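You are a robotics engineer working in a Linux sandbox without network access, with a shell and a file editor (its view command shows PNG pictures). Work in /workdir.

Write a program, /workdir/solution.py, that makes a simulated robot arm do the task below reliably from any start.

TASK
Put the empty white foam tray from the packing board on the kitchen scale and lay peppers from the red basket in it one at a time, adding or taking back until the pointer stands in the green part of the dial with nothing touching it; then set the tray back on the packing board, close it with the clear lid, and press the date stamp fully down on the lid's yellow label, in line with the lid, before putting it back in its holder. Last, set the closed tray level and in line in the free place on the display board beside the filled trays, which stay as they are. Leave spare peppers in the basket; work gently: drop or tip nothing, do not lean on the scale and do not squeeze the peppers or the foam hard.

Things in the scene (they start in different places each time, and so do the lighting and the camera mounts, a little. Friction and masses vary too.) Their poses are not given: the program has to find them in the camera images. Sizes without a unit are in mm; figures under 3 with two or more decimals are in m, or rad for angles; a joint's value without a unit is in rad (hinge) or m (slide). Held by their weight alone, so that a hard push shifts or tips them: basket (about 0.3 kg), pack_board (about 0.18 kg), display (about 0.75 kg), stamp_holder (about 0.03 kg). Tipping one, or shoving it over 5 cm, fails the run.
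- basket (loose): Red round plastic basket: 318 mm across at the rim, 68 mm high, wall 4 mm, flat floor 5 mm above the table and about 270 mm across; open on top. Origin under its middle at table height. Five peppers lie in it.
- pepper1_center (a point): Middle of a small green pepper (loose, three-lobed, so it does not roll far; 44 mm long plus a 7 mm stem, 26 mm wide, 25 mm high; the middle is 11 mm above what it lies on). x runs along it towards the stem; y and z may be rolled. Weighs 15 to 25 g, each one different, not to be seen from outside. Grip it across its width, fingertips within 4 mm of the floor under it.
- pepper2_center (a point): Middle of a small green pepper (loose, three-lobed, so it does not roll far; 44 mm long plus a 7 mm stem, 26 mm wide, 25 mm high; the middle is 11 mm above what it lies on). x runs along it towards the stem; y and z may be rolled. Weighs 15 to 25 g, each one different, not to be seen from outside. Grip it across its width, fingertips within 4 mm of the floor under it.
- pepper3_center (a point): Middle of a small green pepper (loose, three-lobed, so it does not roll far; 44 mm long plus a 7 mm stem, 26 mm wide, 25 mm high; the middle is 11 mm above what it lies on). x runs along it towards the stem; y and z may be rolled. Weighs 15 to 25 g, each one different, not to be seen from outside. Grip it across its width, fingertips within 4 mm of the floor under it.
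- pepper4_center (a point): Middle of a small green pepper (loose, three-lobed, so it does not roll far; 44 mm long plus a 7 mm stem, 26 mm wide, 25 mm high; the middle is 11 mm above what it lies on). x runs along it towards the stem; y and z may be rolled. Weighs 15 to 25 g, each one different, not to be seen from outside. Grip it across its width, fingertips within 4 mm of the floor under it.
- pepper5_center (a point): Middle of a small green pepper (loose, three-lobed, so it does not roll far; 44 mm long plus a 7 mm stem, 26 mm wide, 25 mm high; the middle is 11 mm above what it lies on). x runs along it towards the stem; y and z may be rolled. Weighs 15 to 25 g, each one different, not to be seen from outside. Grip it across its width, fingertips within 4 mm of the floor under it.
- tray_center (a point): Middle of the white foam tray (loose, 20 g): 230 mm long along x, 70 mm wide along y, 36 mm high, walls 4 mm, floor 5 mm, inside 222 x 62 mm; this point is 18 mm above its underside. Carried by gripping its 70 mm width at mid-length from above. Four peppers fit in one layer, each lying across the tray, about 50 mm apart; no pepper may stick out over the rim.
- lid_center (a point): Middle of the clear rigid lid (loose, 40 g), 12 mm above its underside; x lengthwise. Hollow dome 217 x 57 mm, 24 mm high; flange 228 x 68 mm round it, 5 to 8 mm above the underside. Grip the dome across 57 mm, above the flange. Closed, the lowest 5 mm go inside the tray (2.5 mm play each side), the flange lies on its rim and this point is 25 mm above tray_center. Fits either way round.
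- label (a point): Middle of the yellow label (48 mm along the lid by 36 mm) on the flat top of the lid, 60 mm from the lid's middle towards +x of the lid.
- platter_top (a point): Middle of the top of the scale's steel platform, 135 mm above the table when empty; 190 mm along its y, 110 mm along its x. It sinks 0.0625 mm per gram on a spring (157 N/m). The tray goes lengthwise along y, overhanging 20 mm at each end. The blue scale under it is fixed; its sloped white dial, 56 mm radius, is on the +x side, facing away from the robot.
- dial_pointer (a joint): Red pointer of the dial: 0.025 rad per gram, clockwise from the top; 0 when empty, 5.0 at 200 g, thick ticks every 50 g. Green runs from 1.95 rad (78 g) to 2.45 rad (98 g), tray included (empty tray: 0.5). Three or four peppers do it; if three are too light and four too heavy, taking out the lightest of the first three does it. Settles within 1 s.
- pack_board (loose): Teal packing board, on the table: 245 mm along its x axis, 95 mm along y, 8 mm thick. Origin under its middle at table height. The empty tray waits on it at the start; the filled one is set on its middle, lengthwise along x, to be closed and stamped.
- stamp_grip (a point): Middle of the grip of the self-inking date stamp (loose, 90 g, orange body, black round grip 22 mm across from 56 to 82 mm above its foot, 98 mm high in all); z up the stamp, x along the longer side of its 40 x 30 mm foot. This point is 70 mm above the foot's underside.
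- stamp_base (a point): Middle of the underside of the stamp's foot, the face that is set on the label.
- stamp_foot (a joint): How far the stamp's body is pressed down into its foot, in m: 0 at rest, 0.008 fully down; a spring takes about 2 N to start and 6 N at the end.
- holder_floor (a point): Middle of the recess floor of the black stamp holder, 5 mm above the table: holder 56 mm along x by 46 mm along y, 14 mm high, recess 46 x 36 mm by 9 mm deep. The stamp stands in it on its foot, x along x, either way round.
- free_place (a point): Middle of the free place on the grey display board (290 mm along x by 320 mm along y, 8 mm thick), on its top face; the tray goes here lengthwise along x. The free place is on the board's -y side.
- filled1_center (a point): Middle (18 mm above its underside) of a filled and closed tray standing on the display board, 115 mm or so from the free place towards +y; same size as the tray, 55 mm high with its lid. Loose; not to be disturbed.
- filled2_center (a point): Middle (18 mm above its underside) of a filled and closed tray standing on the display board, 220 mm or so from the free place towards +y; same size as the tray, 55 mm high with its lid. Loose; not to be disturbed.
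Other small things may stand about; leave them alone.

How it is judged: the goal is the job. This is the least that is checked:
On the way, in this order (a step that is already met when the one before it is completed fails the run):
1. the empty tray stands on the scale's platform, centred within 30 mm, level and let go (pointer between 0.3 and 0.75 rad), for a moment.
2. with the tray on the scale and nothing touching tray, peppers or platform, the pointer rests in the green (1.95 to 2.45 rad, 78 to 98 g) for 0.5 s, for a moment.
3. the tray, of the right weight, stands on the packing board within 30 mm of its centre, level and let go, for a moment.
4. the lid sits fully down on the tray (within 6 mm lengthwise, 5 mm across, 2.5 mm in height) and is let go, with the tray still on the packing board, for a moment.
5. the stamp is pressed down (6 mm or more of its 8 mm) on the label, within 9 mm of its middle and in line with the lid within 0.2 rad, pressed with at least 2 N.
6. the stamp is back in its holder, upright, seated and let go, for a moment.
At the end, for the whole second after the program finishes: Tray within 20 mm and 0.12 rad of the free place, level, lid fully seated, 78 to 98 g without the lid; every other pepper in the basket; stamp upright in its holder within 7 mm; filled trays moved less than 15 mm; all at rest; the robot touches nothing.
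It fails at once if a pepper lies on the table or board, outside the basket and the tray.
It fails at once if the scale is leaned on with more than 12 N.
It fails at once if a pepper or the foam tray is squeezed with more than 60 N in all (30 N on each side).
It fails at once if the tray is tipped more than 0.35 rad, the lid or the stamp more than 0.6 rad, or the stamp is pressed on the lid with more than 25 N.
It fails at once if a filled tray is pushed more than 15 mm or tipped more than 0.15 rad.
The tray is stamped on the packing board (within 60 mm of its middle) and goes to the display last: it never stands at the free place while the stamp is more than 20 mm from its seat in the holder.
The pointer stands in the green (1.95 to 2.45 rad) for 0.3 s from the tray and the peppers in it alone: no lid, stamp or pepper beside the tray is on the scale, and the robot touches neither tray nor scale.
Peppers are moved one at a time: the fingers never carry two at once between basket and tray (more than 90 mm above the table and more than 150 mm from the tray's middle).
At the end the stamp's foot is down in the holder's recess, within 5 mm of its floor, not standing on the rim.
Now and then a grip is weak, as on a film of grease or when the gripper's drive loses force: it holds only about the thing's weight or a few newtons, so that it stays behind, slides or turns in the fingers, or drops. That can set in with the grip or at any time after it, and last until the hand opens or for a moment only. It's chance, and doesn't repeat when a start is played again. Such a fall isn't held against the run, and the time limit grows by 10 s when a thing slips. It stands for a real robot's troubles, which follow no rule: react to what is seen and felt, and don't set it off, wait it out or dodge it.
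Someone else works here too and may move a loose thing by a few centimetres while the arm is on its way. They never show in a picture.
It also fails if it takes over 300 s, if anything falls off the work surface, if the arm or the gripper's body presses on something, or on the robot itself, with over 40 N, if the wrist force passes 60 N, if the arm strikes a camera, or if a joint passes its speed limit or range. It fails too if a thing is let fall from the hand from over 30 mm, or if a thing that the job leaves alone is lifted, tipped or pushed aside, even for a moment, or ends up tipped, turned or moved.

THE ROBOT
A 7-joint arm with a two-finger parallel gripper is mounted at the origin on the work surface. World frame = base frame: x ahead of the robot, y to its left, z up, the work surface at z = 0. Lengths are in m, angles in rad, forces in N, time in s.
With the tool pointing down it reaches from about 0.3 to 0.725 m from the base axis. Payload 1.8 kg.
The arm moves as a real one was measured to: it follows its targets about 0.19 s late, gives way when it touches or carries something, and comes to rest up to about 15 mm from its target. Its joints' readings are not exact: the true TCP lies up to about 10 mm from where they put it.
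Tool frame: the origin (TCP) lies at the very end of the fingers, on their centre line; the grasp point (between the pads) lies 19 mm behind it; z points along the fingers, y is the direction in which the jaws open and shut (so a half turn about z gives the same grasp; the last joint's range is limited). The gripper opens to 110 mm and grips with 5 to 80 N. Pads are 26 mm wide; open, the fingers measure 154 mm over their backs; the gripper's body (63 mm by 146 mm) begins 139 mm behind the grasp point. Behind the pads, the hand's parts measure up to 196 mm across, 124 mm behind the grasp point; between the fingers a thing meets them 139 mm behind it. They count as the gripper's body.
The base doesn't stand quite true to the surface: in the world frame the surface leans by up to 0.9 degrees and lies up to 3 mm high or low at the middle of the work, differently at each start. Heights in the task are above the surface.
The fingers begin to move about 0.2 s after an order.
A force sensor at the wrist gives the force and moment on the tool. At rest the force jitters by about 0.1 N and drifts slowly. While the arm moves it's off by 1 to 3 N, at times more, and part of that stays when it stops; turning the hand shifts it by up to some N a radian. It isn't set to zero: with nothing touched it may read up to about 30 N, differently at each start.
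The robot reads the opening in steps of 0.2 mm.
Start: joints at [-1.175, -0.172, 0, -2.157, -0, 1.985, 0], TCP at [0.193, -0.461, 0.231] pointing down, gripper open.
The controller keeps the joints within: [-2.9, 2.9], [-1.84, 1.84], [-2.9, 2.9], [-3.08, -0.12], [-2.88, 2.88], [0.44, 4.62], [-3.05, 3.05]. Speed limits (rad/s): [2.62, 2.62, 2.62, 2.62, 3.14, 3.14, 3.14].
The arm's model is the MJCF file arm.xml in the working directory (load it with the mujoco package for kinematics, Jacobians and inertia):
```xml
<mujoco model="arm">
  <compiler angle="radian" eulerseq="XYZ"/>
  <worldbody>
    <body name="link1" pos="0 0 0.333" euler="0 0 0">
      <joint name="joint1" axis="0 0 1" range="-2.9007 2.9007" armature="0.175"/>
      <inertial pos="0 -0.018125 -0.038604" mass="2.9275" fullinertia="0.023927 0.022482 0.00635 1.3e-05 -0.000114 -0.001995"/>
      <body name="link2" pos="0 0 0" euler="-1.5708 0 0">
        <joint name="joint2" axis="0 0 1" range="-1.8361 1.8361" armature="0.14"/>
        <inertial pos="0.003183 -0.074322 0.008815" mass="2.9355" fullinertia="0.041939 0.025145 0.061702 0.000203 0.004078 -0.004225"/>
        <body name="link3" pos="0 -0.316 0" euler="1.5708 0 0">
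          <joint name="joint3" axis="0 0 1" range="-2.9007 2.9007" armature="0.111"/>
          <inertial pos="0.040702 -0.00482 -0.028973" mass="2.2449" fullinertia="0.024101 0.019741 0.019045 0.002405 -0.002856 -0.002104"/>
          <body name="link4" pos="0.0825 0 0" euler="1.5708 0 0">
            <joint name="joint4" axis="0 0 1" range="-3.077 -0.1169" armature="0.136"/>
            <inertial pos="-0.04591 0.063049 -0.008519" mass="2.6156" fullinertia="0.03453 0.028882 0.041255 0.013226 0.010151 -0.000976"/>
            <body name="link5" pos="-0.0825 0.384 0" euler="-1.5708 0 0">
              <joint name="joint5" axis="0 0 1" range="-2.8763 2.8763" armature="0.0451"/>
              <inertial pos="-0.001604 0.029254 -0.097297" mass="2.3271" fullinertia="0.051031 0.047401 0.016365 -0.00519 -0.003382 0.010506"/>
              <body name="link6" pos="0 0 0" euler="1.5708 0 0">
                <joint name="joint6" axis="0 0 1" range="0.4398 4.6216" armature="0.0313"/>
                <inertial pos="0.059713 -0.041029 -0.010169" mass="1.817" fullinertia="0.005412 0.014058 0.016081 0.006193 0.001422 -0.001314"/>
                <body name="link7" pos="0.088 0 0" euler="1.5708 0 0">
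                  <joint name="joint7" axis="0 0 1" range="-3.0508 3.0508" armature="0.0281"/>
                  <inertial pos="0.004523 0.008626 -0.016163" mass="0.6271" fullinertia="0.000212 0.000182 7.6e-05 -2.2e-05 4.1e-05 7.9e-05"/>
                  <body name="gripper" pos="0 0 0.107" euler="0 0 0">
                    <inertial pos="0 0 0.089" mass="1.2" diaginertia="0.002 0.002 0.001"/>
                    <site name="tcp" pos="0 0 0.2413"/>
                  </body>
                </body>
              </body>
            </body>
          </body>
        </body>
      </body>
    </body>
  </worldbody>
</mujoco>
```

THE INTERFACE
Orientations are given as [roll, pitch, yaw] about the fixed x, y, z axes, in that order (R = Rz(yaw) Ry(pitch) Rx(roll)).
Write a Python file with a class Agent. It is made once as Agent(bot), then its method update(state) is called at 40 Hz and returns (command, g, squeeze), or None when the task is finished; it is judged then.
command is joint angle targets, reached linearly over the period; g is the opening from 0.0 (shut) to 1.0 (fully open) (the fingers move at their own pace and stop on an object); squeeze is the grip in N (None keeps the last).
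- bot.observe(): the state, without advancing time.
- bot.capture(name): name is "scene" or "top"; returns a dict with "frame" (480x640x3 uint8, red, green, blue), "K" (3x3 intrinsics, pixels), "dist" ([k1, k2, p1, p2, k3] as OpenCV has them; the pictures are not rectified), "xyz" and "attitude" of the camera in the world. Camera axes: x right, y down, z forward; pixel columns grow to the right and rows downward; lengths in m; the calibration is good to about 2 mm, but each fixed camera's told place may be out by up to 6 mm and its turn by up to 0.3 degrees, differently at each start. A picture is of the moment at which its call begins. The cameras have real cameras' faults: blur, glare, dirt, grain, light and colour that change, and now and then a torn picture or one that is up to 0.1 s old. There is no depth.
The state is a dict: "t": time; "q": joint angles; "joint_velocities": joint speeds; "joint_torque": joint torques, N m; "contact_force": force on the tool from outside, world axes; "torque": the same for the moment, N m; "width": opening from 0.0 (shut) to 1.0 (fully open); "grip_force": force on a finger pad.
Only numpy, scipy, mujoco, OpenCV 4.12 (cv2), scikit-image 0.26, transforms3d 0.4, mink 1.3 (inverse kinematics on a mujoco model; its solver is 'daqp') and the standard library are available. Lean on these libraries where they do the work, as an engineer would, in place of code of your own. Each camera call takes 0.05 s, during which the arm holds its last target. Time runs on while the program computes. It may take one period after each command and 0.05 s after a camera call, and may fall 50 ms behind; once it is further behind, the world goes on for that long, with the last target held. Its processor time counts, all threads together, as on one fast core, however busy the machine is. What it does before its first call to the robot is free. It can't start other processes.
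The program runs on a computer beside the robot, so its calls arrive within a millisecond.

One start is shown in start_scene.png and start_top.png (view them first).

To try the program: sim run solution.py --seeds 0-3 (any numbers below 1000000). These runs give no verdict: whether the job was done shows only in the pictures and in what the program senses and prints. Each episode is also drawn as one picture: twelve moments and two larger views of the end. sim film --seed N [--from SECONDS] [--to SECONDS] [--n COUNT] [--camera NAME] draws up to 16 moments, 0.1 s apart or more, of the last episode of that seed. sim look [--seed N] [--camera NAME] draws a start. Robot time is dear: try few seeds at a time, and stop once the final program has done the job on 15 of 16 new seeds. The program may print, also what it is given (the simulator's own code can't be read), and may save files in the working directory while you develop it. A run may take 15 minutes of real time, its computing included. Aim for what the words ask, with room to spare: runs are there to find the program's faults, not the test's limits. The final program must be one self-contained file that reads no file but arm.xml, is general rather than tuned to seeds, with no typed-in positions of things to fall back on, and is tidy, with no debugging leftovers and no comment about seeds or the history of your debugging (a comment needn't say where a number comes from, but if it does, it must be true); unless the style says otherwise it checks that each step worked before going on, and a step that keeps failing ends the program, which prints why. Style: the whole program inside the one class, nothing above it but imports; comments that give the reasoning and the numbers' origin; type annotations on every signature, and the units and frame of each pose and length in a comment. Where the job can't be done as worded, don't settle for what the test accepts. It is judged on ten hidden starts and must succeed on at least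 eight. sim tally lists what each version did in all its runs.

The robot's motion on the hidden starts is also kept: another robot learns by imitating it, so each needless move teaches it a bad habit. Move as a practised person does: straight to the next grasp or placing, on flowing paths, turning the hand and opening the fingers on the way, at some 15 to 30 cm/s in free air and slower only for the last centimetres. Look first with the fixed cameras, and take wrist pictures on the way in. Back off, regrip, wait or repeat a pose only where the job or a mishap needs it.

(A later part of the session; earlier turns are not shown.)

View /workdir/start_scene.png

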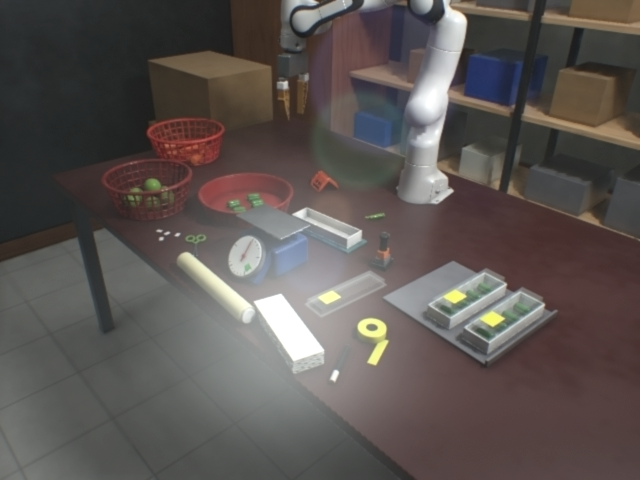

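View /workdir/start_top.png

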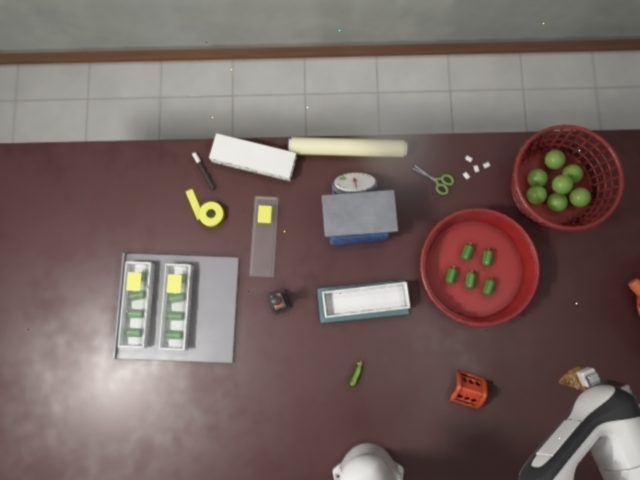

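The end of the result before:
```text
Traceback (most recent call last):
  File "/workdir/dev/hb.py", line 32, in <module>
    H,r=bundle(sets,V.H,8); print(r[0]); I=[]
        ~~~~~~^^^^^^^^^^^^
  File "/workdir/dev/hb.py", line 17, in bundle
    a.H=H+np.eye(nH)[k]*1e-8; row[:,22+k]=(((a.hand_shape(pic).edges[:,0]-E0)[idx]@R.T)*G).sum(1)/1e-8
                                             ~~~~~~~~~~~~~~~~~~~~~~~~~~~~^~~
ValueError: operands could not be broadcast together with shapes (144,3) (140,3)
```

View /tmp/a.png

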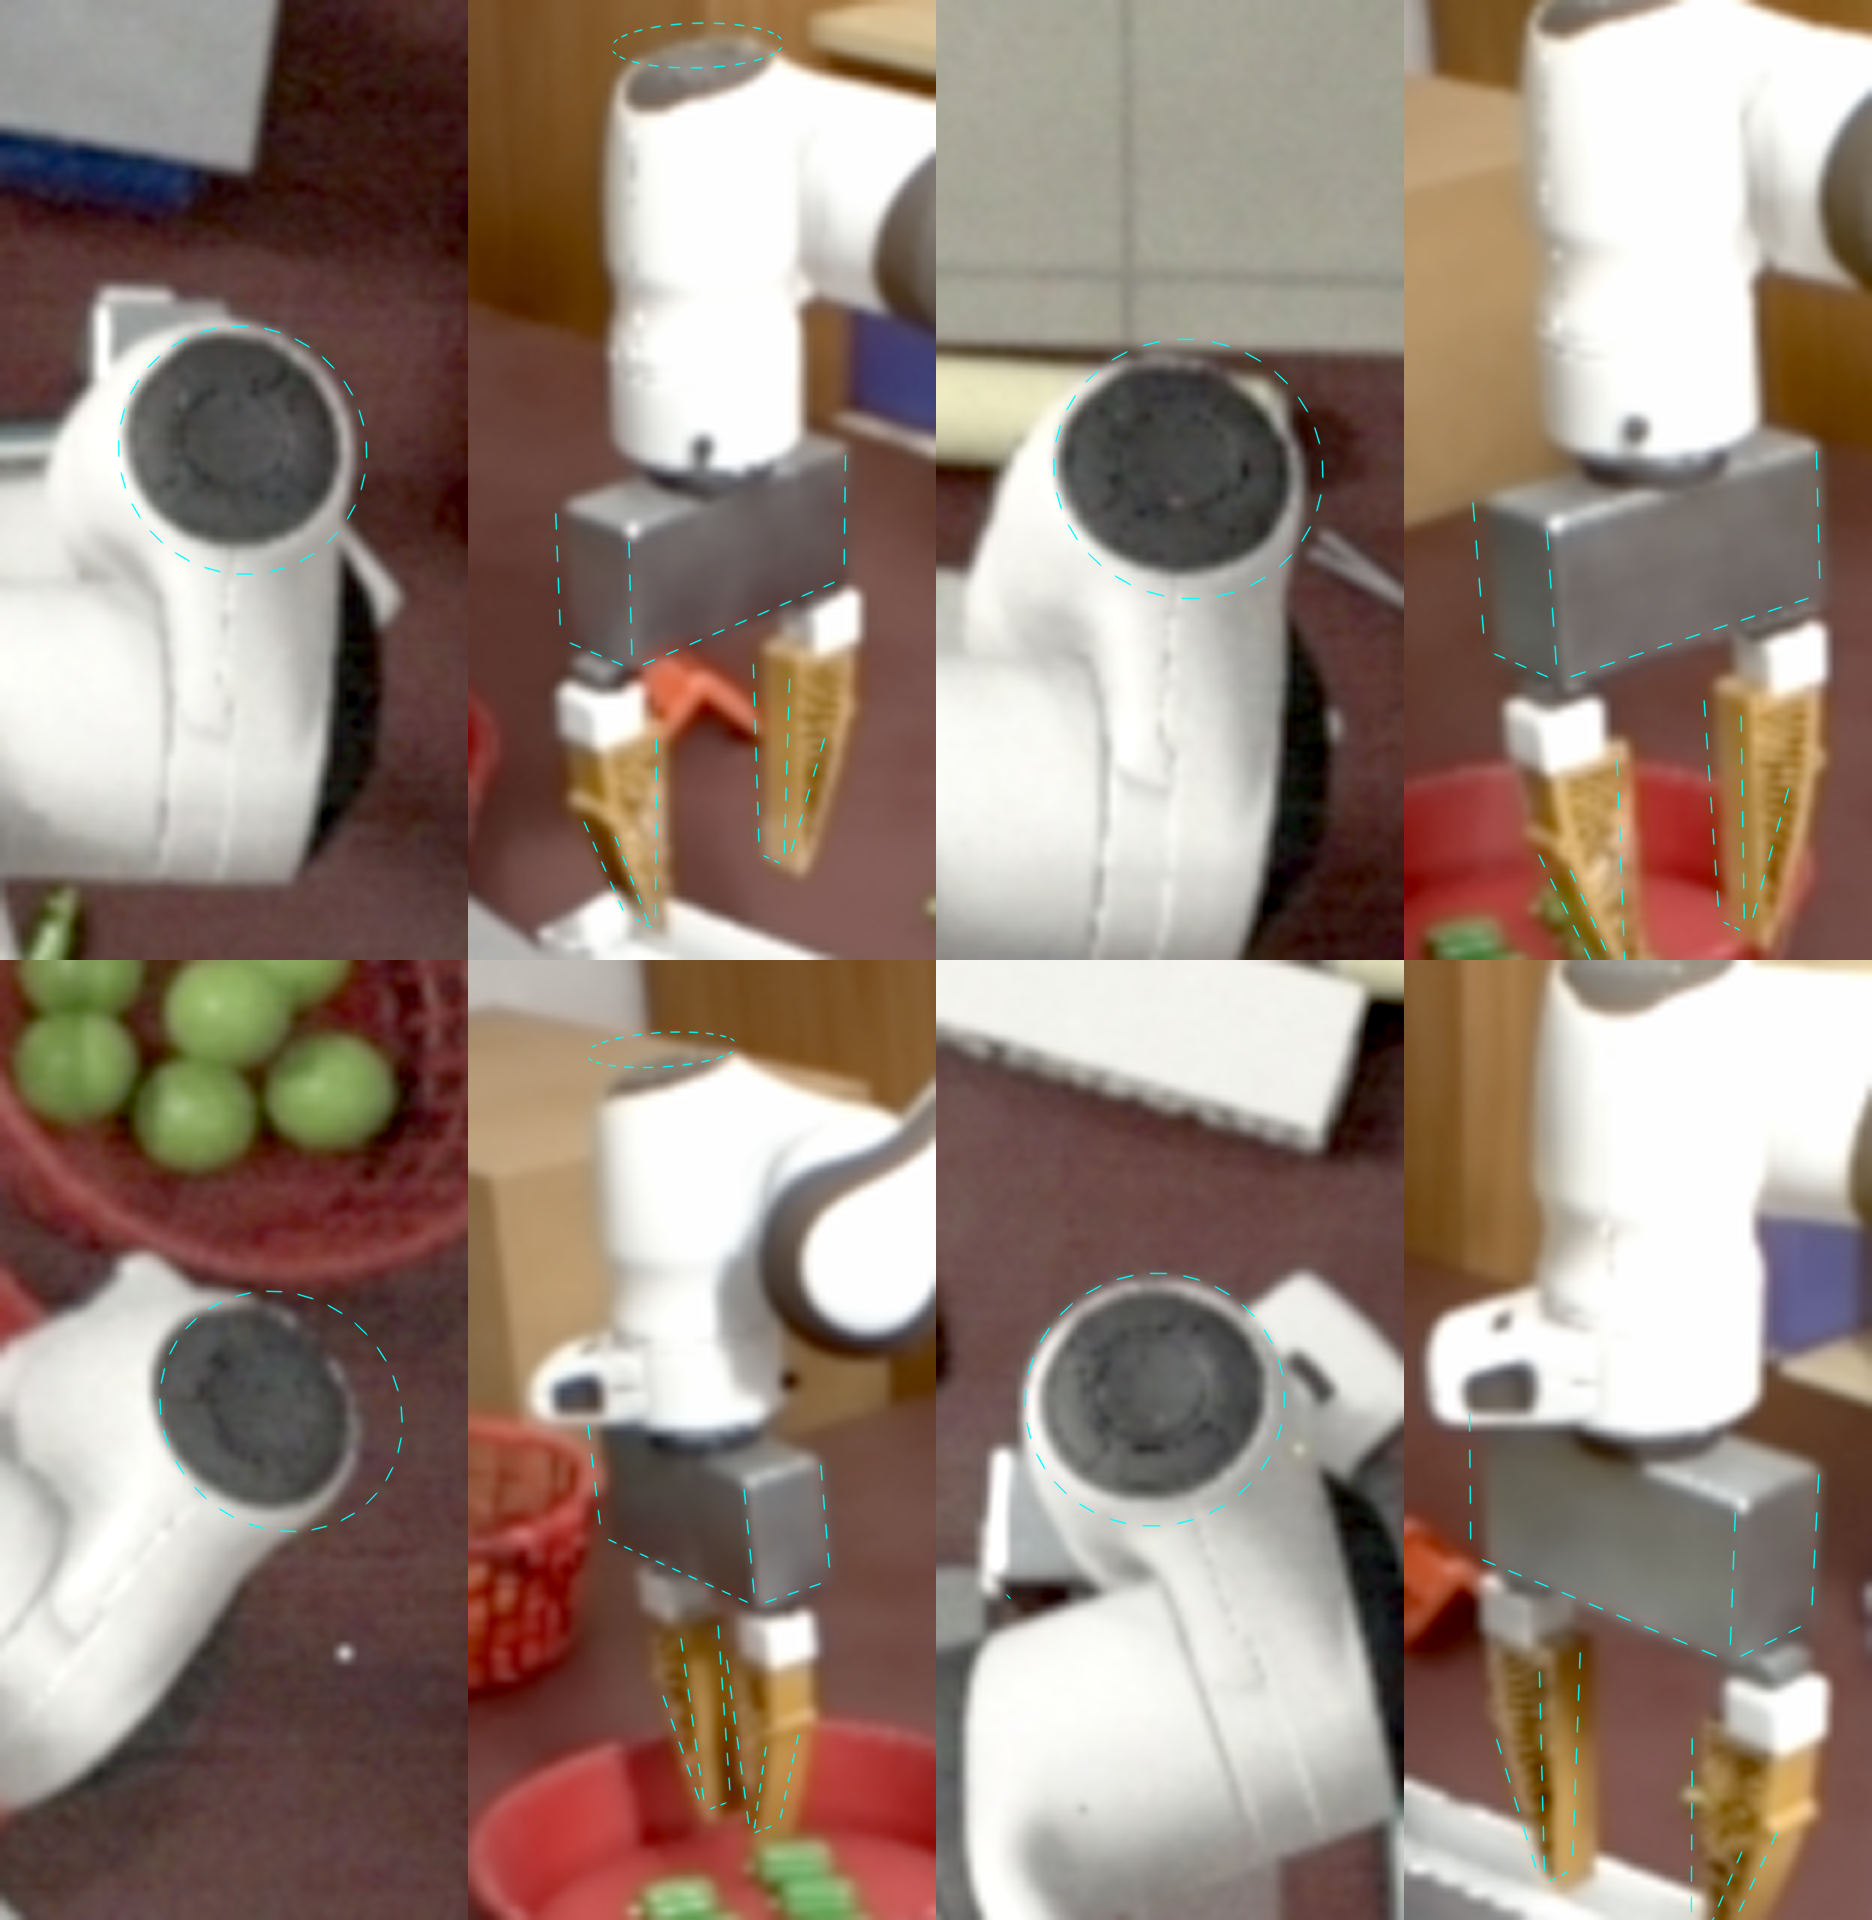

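```bash
cd /workdir/dev; export OMP_NUM_THREADS=1; sed -i 's/\.158,\.23,0,/.158,.2297,0,/' v.py; python hb.py
```

```text
H [0.0338, 0.4194, 0.0455, 0.1444, 0.1602, 0.2297, 0.0009, 0.0126, 0.0138, 0.0021, 0.0319, 0.0021, 0.0084, 0.0335, 0.0009, 0.0262, 0.0293, 0.1473, 0.1228, 0.0265, 0.0002] 
sd [0.18  1.423 0.18  0.193 1.059 4.    0.08  0.125 0.151 0.498 0.493 1.091 0.291 0.161 0.659 0.187 0.194 1.06  1.063 0.116 0.437]
[-3.7 -2.  -1.9  1.1  1.9  1.9  1.8 -1.4 -0.1 -8.4  1.7 -0.3  3.3  5.5 -1.7 -1.9 19.4  2.  14.5  4.3 -4.   1.2] 
  top [-0.007 -0.006  0.02   0.926] [0.092 0.052] scene [ 0.006 -0.015 -0.116  0.704] [0.064 0.076]
[-0.1  2.7 -2.6  0.3  0.5  0.2 -0.7 -1.4  2.1  0.5  1.8 -0.9  0.9  5.7  1.2 -1.6 21.9  4.3  8.4  4.1 -8.  -2.8] 
  top [ 0.012  0.004 -0.053  0.932] [0.107 0.073] scene [ 0.003 -0.029 -0.124  0.669] [0.081 0.091]
[[ 1.    -0.005  0.035  0.097  0.9  ]
 [ 0.     0.055 -0.039 -0.129  0.652]
 [ 1.    -0.002 -0.018  0.004  0.932]
 [ 0.    -0.006 -0.013 -0.149  0.701]
 [ 1.     0.013  0.063  0.127  0.874]
 [ 0.     0.119 -0.112 -0.1    0.686]
 [ 1.     0.197 -0.038  0.053  0.933]
 [ 0.     0.056 -0.024 -0.218  0.663]
 [ 1.     0.012 -0.052 -0.011  0.958]
 [ 0.     0.027 -0.052 -0.075  0.745]
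 [ 1.    -0.163 -0.025 -0.101  0.896]
 [ 0.     0.01  -0.145 -0.049  0.742]
 [ 1.     0.077 -0.11  -0.007  0.914]
 [ 0.    -0.033  0.029 -0.086  0.737]
 [ 1.    -0.049 -0.005  0.04   0.948]
 [ 0.    -0.057  0.132 -0.127  0.698]
 [ 1.    -0.078  0.069 -0.     0.96 ]
 [ 0.     0.008  0.019 -0.086  0.707]
 [ 1.    -0.075  0.02  -0.002  0.948]
 [ 0.    -0.123  0.052 -0.142  0.708]]
```

View /tmp/a.png

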